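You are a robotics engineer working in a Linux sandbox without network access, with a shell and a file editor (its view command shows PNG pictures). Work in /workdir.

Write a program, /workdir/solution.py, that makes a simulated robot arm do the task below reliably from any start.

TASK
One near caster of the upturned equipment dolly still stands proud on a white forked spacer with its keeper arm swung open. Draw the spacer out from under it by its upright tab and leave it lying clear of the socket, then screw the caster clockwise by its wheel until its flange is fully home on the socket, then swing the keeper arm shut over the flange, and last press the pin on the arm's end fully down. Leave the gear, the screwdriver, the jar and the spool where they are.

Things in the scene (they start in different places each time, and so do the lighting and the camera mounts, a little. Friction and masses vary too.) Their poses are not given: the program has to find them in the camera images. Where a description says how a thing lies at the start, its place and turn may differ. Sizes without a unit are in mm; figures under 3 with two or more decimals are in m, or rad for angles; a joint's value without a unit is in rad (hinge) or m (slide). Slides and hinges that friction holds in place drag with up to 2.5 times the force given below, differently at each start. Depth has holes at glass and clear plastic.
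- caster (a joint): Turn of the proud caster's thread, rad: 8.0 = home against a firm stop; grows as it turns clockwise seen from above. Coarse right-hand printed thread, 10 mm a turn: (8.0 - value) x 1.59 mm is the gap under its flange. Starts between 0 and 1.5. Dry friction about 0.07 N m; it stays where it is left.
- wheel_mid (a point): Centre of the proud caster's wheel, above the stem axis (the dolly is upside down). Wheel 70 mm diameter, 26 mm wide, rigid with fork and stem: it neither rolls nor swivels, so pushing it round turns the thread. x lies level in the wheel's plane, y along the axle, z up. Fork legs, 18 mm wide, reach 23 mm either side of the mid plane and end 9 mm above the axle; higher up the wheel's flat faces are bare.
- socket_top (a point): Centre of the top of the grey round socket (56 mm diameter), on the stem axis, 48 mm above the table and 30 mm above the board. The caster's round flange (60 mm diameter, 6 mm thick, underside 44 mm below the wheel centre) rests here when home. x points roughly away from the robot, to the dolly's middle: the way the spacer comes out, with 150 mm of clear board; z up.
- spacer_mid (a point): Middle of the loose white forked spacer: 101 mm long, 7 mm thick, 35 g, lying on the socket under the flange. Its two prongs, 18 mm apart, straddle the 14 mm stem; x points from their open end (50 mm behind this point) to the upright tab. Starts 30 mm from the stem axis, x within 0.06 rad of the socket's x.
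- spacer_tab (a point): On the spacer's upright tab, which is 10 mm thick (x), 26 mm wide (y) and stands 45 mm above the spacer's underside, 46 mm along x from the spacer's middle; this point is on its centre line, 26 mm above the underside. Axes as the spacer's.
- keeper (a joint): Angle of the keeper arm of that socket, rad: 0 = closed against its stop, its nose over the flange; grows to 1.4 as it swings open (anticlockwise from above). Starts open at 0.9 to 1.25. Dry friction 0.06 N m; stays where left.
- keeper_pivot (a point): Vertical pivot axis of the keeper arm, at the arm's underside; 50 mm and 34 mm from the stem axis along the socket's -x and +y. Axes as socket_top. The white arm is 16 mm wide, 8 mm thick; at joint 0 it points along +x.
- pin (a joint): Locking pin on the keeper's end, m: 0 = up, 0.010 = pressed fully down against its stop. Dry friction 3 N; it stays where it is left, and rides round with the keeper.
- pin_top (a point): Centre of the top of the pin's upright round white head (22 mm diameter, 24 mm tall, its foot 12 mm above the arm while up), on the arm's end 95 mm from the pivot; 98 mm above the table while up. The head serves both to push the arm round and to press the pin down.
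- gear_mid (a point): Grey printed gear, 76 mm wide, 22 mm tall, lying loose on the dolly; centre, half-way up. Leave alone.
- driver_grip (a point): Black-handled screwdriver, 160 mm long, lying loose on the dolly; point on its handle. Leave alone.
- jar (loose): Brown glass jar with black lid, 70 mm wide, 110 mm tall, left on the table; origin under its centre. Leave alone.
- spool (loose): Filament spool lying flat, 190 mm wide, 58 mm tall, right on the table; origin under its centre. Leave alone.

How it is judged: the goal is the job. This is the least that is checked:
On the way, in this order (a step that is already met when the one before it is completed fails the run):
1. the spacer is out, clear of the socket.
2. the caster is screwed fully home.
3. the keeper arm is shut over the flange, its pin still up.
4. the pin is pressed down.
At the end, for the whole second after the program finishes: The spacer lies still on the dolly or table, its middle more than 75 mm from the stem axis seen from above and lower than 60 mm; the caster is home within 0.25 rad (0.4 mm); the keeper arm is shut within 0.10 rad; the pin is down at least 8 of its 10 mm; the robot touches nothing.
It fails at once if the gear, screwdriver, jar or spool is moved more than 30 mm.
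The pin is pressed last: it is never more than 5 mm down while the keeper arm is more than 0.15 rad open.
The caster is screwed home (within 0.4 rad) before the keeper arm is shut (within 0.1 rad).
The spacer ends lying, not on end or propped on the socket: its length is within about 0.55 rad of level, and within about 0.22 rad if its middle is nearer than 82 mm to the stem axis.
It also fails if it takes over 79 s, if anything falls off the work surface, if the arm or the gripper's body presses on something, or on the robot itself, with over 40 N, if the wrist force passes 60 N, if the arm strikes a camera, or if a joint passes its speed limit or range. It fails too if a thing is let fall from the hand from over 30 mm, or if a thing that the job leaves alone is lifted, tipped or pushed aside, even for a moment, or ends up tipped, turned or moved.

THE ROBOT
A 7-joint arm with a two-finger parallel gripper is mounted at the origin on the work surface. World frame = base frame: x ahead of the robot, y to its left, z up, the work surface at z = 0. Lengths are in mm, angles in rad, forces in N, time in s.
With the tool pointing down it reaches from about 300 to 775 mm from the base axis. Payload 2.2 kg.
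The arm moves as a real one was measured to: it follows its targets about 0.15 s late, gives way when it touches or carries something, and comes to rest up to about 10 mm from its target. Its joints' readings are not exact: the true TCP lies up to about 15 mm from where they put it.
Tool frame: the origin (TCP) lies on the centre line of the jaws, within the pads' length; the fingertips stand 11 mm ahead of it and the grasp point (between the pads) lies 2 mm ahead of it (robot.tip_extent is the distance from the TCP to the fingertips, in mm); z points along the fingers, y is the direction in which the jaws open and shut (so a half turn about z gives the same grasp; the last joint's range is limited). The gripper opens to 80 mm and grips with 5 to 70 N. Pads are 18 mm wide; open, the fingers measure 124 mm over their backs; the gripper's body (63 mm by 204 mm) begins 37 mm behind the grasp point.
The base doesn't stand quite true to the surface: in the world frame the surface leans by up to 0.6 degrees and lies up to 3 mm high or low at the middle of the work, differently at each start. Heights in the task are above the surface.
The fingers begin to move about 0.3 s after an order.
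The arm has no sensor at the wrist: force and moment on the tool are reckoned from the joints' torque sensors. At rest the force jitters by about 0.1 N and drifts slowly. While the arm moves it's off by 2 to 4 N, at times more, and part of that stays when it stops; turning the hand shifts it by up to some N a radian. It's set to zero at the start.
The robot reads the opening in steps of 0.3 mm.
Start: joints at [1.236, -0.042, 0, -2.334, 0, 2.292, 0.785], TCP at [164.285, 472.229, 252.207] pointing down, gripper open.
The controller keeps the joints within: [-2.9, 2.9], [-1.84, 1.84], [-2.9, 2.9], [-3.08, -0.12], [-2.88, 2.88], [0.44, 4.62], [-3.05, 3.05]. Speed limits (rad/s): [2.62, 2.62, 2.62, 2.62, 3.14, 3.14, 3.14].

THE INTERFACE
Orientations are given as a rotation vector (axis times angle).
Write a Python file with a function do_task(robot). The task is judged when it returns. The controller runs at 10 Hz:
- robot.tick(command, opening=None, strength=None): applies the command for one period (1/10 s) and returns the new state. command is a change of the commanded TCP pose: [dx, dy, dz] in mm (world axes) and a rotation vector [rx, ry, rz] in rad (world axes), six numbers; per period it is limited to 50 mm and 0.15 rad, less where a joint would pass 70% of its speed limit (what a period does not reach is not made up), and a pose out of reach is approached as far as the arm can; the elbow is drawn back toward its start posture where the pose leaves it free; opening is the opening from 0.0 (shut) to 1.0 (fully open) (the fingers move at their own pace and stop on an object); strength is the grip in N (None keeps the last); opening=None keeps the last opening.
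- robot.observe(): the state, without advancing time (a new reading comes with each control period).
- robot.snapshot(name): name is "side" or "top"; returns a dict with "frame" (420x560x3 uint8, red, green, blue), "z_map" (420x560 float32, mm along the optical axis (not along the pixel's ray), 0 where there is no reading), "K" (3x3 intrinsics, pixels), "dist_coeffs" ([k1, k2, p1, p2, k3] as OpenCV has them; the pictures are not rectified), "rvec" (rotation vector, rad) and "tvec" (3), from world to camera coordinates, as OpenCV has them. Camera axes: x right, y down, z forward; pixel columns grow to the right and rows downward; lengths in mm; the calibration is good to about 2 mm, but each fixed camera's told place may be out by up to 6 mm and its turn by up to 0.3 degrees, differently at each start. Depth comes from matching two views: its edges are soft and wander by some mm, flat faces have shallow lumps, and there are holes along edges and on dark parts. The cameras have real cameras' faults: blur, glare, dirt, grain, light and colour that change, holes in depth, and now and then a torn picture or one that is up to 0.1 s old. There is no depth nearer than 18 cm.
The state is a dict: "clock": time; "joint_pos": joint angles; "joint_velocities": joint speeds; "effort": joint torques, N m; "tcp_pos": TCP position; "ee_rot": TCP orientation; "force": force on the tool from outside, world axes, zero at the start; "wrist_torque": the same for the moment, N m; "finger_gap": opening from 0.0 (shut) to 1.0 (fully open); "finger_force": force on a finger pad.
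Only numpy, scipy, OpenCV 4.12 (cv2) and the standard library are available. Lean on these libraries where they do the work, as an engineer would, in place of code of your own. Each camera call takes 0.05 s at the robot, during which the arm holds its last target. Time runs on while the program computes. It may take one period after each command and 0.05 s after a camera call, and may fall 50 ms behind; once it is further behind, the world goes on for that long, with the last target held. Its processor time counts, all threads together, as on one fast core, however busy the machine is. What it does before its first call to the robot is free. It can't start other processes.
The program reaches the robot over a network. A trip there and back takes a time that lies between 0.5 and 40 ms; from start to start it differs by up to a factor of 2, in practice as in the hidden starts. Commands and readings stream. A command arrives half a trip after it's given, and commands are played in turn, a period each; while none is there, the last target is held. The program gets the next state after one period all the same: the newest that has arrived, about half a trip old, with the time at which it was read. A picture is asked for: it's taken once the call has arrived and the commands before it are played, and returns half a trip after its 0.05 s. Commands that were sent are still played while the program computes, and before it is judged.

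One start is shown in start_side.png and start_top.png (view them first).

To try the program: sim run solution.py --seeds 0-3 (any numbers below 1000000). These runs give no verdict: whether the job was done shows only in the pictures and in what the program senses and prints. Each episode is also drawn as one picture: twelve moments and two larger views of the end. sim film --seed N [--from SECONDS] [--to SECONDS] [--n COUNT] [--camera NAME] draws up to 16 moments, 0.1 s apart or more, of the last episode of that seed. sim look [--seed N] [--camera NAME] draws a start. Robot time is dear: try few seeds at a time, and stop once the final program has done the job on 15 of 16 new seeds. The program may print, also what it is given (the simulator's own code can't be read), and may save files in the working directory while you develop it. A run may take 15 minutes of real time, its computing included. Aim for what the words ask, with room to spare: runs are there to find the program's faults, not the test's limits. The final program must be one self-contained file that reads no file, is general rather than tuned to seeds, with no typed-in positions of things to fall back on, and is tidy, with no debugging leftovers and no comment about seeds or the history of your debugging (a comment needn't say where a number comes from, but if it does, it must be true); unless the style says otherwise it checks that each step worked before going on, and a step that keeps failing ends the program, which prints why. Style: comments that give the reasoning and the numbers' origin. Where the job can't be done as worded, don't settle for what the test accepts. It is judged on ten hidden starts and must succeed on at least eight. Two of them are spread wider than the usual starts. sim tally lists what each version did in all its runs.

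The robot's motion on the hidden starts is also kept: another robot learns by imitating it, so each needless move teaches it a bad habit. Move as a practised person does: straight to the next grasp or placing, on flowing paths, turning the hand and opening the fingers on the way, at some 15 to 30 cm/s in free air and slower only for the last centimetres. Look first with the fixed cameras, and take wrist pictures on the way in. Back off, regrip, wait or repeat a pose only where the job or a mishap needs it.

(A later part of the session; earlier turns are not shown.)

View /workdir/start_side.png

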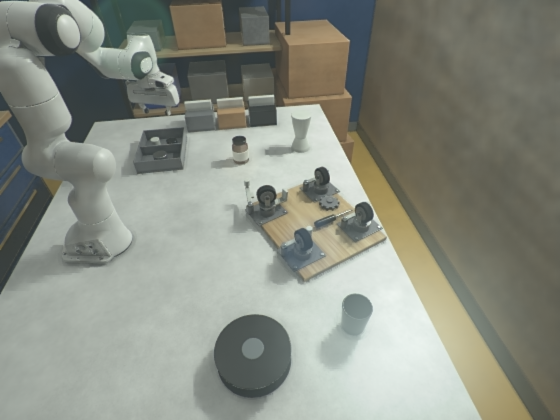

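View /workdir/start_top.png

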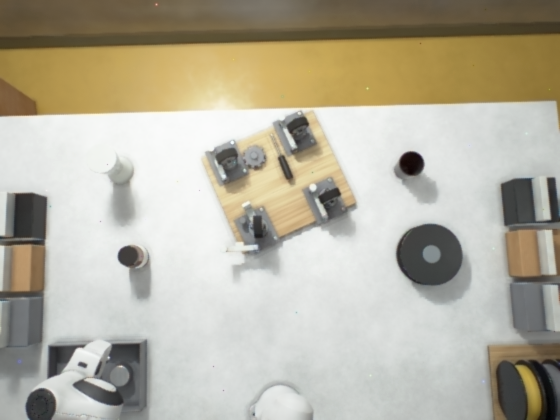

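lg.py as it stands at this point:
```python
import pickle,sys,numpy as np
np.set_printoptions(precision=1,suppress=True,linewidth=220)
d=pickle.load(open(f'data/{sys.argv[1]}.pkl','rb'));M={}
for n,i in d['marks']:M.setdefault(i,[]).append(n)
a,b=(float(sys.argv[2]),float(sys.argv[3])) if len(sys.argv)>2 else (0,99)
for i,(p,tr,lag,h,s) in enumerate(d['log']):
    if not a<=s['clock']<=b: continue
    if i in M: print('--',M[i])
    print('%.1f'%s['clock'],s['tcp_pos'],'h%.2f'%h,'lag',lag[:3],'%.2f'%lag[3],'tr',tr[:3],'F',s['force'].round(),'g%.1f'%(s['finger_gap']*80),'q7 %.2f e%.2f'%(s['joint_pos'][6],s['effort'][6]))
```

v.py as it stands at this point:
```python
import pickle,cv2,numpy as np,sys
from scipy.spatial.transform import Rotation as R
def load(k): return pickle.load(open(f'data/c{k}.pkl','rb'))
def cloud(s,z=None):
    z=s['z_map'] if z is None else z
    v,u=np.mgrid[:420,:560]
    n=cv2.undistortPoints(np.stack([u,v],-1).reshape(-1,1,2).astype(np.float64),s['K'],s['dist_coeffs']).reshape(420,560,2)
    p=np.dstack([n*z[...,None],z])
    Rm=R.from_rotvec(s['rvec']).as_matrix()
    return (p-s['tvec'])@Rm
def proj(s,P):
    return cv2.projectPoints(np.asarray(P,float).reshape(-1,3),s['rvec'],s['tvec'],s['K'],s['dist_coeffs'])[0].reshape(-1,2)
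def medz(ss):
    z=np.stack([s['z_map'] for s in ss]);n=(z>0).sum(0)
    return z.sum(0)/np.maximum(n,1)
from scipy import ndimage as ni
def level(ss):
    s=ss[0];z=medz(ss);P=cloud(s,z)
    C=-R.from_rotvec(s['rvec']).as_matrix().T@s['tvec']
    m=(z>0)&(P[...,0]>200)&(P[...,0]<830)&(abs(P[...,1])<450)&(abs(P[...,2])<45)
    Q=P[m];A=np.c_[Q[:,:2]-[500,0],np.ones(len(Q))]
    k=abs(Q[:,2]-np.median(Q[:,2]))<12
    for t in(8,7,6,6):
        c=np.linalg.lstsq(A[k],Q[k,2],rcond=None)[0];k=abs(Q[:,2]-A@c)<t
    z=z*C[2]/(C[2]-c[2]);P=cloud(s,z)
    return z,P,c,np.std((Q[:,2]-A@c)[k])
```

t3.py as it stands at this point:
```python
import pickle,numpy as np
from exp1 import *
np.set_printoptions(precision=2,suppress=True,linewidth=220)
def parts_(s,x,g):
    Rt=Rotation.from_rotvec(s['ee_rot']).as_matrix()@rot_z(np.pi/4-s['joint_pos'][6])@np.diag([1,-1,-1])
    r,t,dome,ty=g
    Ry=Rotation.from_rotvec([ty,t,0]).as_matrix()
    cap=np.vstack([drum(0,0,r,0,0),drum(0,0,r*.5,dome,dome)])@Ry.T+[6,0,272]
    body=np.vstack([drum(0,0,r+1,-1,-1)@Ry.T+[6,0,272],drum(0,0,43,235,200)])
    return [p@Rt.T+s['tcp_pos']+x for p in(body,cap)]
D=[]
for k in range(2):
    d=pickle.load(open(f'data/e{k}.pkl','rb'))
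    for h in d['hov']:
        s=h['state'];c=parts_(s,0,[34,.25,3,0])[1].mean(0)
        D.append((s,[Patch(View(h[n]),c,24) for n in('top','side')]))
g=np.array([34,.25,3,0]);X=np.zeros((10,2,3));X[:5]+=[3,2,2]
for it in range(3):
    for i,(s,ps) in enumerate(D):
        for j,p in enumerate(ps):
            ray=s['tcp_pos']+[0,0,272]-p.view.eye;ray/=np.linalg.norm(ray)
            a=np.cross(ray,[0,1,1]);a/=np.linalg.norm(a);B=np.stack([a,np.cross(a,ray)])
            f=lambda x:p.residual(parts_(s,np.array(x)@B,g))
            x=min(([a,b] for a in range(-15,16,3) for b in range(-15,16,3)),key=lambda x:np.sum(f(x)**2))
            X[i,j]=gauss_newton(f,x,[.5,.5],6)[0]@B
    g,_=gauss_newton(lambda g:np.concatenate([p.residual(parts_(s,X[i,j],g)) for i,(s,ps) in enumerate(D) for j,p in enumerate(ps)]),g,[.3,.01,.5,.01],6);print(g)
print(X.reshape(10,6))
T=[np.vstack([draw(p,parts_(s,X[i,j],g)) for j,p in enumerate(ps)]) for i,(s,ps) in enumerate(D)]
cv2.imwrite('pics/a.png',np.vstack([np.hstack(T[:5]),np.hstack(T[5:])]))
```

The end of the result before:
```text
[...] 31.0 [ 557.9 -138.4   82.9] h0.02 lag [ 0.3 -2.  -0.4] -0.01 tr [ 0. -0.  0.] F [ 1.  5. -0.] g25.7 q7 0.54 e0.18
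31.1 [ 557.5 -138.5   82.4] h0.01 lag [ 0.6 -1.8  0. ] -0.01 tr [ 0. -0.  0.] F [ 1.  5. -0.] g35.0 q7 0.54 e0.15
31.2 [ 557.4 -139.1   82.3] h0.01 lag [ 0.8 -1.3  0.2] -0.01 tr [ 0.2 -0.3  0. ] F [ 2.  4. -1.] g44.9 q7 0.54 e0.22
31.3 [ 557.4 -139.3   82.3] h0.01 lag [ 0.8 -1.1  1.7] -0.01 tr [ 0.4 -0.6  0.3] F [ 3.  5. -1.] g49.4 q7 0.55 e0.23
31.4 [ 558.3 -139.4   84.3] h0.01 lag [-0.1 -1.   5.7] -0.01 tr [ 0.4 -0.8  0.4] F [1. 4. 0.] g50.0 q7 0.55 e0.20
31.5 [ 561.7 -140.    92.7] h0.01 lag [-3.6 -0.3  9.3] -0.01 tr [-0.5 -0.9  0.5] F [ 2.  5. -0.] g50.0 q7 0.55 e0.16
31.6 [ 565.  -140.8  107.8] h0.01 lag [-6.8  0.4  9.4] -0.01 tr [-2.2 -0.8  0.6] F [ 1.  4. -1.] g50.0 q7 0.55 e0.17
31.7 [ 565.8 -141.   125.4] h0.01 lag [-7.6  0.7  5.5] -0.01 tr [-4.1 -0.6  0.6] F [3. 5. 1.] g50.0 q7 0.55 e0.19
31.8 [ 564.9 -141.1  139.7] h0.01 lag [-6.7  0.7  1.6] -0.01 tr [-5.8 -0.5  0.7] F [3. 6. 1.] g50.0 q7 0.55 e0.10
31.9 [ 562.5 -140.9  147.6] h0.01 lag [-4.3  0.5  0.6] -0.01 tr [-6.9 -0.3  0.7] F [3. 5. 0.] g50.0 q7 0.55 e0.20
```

View /workdir/pics/film_15_4.png

```bash
cd /workdir; python3 lg.py r_509_-168 15.2 19.2; cat > endv.py <<'E'
import pickle,sys,numpy as np,cv2
from v import proj
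T=[]
for n in sys.argv[1:]:
    d=pickle.load(open(f'data/{n}.pkl','rb'));s=d['end'][0];f=np.median([x['frame'] for x in d['end'][:3]],0)
    u,v=proj(s,d['site']['seen_side']+[55,0,60])[0].astype(int);r=48
    im=f[v-r:v+r,u-r:u+r,::-1];im=cv2.resize(((im/im.max())**.7*255).astype('u1'),(480,480),interpolation=cv2.INTER_CUBIC)
    cv2.putText(im,n,(5,20),0,.6,(0,0,255),2);T.append(im)
while len(T)%4 and len(T)>4:T.append(T[0]*0)
cv2.imwrite('pics/a.png',np.vstack([np.hstack(T[i:i+4]) for i in range(0,len(T),4)]))
E
python3 endv.py r_509_-168
```

View /workdir/pics/a.png

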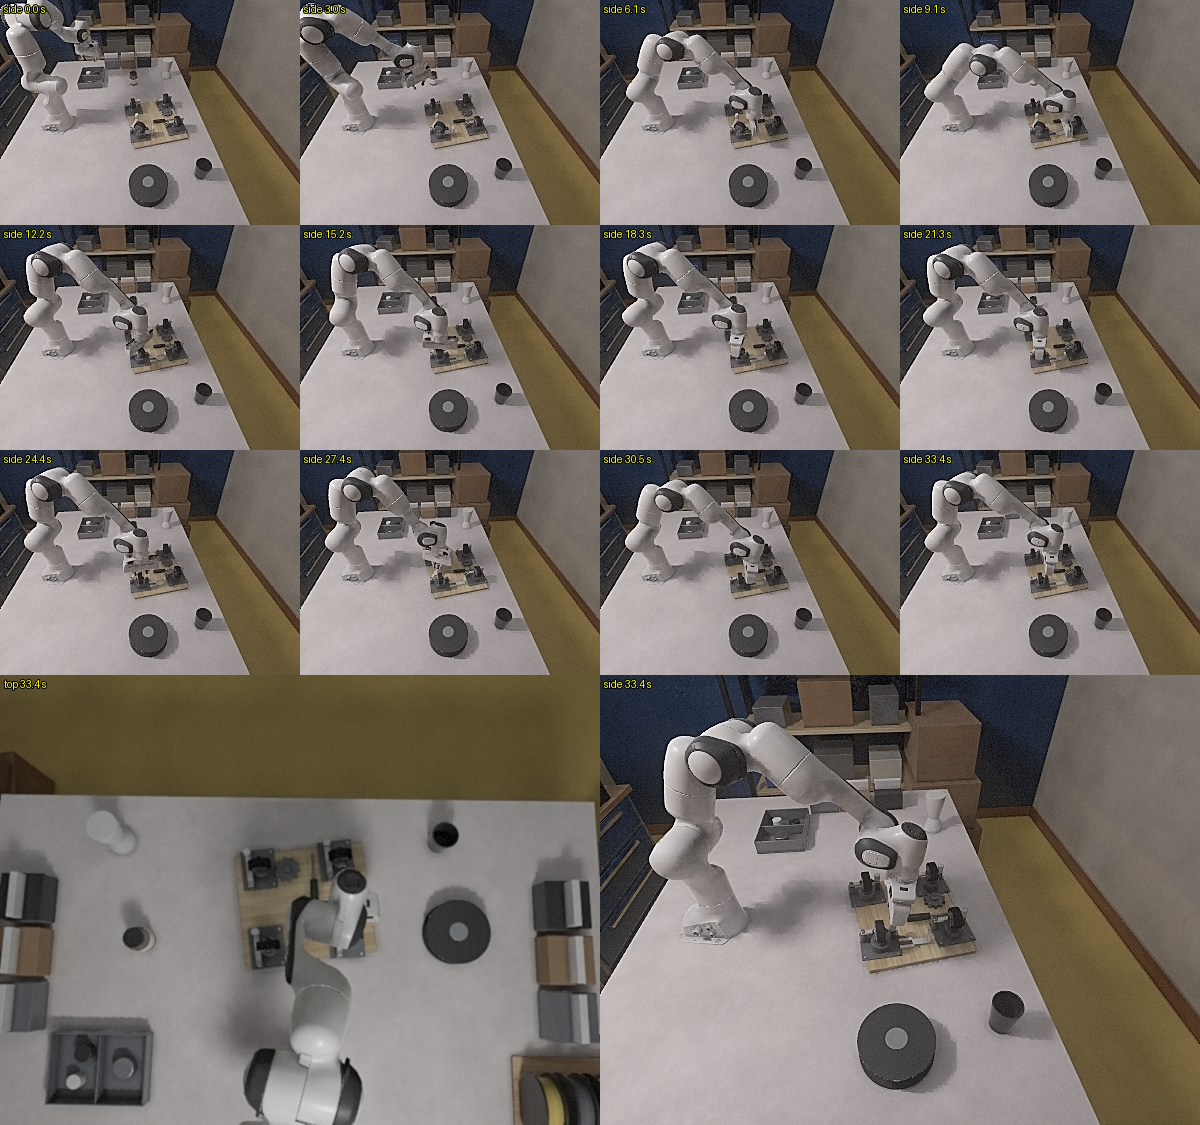

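```text
15.3 [ 518.4 -179.4  123.1] h-1.79 lag [-1.3  4.8 -0.8] -0.11 tr [ 4.7 -3.3 -1.5] F [5. 5. 1.] g25.7 q7 2.07 e-0.13
15.4 [ 518.  -179.3  122.9] h-1.92 lag [-0.9  4.7 -0.8] -0.10 tr [ 4.7 -3.3 -1.5] F [4. 5. 3.] g25.7 q7 2.20 e-0.10
15.5 [ 517.7 -179.2  122.7] h-2.04 lag [-0.5  4.6 -0.8] -0.10 tr [ 4.7 -3.3 -1.5] F [4. 5. 2.] g25.7 q7 2.32 e-0.11
15.6 [ 517.4 -179.   122.6] h-2.15 lag [-0.3  4.5 -0.8] -0.09 tr [ 4.7 -3.3 -1.5] F [4. 4. 3.] g25.7 q7 2.43 e-0.13
15.7 [ 517.2 -179.   122.4] h-2.24 lag [-0.1  4.4 -0.7] -0.08 tr [ 4.7 -3.3 -1.5] F [3. 4. 3.] g25.7 q7 2.51 e-0.17
15.8 [ 517.  -178.9  122.3] h-2.30 lag [ 0.1  4.3 -0.7] -0.06 tr [ 4.7 -3.3 -1.5] F [4. 6. 4.] g25.7 q7 2.58 e-0.16
15.9 [ 517.  -178.8  122.2] h-2.35 lag [ 0.2  4.2 -0.7] -0.05 tr [ 4.7 -3.3 -1.5] F [3. 4. 4.] g25.7 q7 2.62 e-0.07
-- ['stem_axis']
16.0 [ 516.9 -178.6  122.1] h-2.38 lag [ 0.2  4.  -0.7] -0.04 tr [ 2.4 -1.7 -0.7] F [3. 4. 3.] g25.7 q7 2.66 e-0.20
16.1 [ 516.8 -178.6  122. ] h-2.39 lag [ 0.3  3.  -0.3] -0.02 tr [ 0.  0. -0.] F [3. 4. 8.] g25.7 q7 2.67 e-0.57
16.2 [ 516.7 -178.7  122. ] h-2.38 lag [0.3 1.  0. ] 0.02 tr [0. 0. 0.] F [2. 4. 6.] g25.7 q7 2.67 e-0.81
16.3 [ 516.9 -176.6  121. ] h-2.37 lag [ 0.1 -2.1  1.2] 0.03 tr [0. 0. 0.] F [ 7.  2. -3.] g30.5 q7 2.66 e-0.77
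16.4 [ 516.7 -175.4  119.7] h-2.37 lag [ 0.3 -3.3  2.5] 0.02 tr [0. 0. 0.] F [8. 2. 1.] g39.8 q7 2.66 e-0.73
16.5 [ 516.  -176.1  118.7] h-2.36 lag [ 0.9 -2.6  3.5] 0.02 tr [ 0.2 -0.7  0.9] F [9. 4. 1.] g49.7 q7 2.66 e-0.79
16.6 [ 515.7 -176.8  118.2] h-2.36 lag [ 1.3 -1.9  4.7] 0.02 tr [ 0.5 -1.1  1.9] F [9. 5. 0.] g59.5 q7 2.66 e-0.98
16.7 [ 516.8 -176.9  119.3] h-2.34 lag [ 0.4 -1.5  5.7] 0.03 tr [ 0.6 -1.6  2.6] F [9. 4. 0.] g69.4 q7 2.65 e-1.07
16.8 [ 518.8 -177.   122.7] h-2.29 lag [-1.3 -1.   5.5] 0.04 tr [ 0.2 -1.9  3.3] F [ 9.  4. -1.] g78.1 q7 2.61 e-1.09
16.9 [ 520.5 -177.3  127.2] h-2.21 lag [-2.7 -0.3  4.2] 0.06 tr [-0.5 -2.1  3.8] F [ 8.  3. -1.] g79.9 q7 2.55 e-1.05
17.0 [ 521.8 -177.9  131.5] h-2.10 lag [-3.6  0.6  2.8] 0.08 tr [-1.5 -2.   4.3] F [ 8.  5. -0.] g79.9 q7 2.45 e-1.05
17.1 [ 522.  -178.3  134.6] h-1.97 lag [-3.6  1.2  1.8] 0.09 tr [-2.4 -1.7  4.6] F [7. 6. 0.] g79.9 q7 2.34 e-1.00
17.2 [ 521.8 -178.5  136.8] h-1.84 lag [-3.3  1.6  1.2] 0.10 tr [-3.2 -1.3  4.9] F [ 8.  5. -0.] g79.9 q7 2.22 e-1.03
17.3 [ 521.6 -178.4  138.3] h-1.71 lag [-3.   1.7  0.9] 0.10 tr [-4.  -0.9  5.1] F [ 7.  6. -0.] g79.9 q7 2.09 e-1.01
17.4 [ 521.3 -178.   139.3] h-1.57 lag [-2.6  1.3  0.8] 0.10 tr [-4.6 -0.6  5.3] F [ 7.  7. -1.] g79.9 q7 1.97 e-1.06
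17.5 [ 520.7 -177.4  140. ] h-1.43 lag [-1.9  0.8  0.7] 0.10 tr [-5.1 -0.3  5.4] F [ 7.  5. -0.] g79.9 q7 1.84 e-0.95
17.6 [ 520.  -176.8  140.6] h-1.30 lag [-1.2  0.3  0.5] 0.10 tr [-5.4 -0.3  5.5] F [ 6.  7. -0.] g79.9 q7 1.71 e-1.01
17.7 [ 519.4 -176.4  141.2] h-1.16 lag [-0.6 -0.   0.2] 0.10 tr [-5.5 -0.3  5.6] F [ 7.  7. -1.] g79.9 q7 1.58 e-1.04
17.8 [ 518.9 -176.2  141.6] h-1.02 lag [-0.  -0.3 -0.2] 0.10 tr [-5.6 -0.3  5.5] F [ 7.  7. -1.] g79.9 q7 1.45 e-1.02
17.9 [ 518.5 -176.1  141.9] h-0.89 lag [ 0.3 -0.4 -0.4] 0.10 tr [-5.5 -0.4  5.4] F [4. 7. 0.] g79.9 q7 1.32 e-0.92
18.0 [ 518.3 -176.1  141.9] h-0.75 lag [ 0.5 -0.4 -0.6] 0.10 tr [-5.3 -0.5  5.3] F [4. 6. 1.] g79.9 q7 1.19 e-0.85
18.1 [ 518.2 -176.1  141.7] h-0.61 lag [ 0.7 -0.4 -0.7] 0.10 tr [-5.2 -0.6  5.1] F [4. 6. 0.] g79.9 q7 1.06 e-0.84
18.2 [ 518.  -176.   141.5] h-0.47 lag [ 0.8 -0.4 -1. ] 0.10 tr [-5.  -0.7  4.9] F [ 4.  6. -1.] g79.9 q7 0.93 e-0.78
18.3 [ 517.7 -176.   141.4] h-0.34 lag [ 1.1 -0.5 -1.5] 0.10 tr [-4.7 -0.9  4.5] F [ 3.  5. -1.] g79.9 q7 0.79 e-0.68
18.4 [ 517.4 -175.9  141.1] h-0.20 lag [ 1.5 -0.6 -2.1] 0.10 tr [-4.3 -1.   4.1] F [ 4.  6. -0.] g79.9 q7 0.66 e-0.71
18.5 [ 516.8 -175.7  140.7] h-0.06 lag [ 2.1 -0.7 -2.9] 0.10 tr [-3.8 -1.2  3.5] F [ 2.  7. -1.] g79.9 q7 0.53 e-0.74
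18.6 [ 516.  -175.6  140.1] h0.07 lag [ 2.8 -0.9 -3.9] 0.10 tr [-3.1 -1.4  2.8] F [1. 5. 1.] g79.9 q7 0.40 e-0.62
18.7 [ 515.  -175.4  139.4] h0.20 lag [ 3.8 -1.1 -5.2] 0.10 tr [-2.1 -1.7  1.9] F [-0.  4.  1.] g79.9 q7 0.27 e-0.55
18.8 [ 514.2 -175.2  138.2] h0.32 lag [ 4.7 -1.2 -6.2] 0.09 tr [-1.  -2.   0.9] F [2. 5. 3.] g79.9 q7 0.16 e-0.44
18.9 [ 513.3 -175.   135.6] h0.43 lag [ 5.6 -1.4 -6. ] 0.08 tr [ 0.4 -2.4  0.1] F [2. 2. 1.] g79.9 q7 0.06 e-0.32
19.0 [ 512.1 -174.7  132.1] h0.52 lag [ 6.8 -1.8 -5. ] 0.07 tr [ 2.1 -2.8 -0.7] F [2. 4. 1.] g79.9 q7 -0.02 e-0.30
19.1 [ 511.9 -174.5  128.7] h0.58 lag [ 6.9 -1.9 -3.9] 0.06 tr [ 3.8 -3.3 -1.3] F [2. 4. 1.] g79.9 q7 -0.09 e-0.28
19.2 [ 513.2 -174.8  126. ] h0.63 lag [ 5.7 -1.6 -3.2] 0.05 tr [ 5.2 -3.7 -1.9] F [3. 4. 1.] g79.9 q7 -0.13 e-0.24
```

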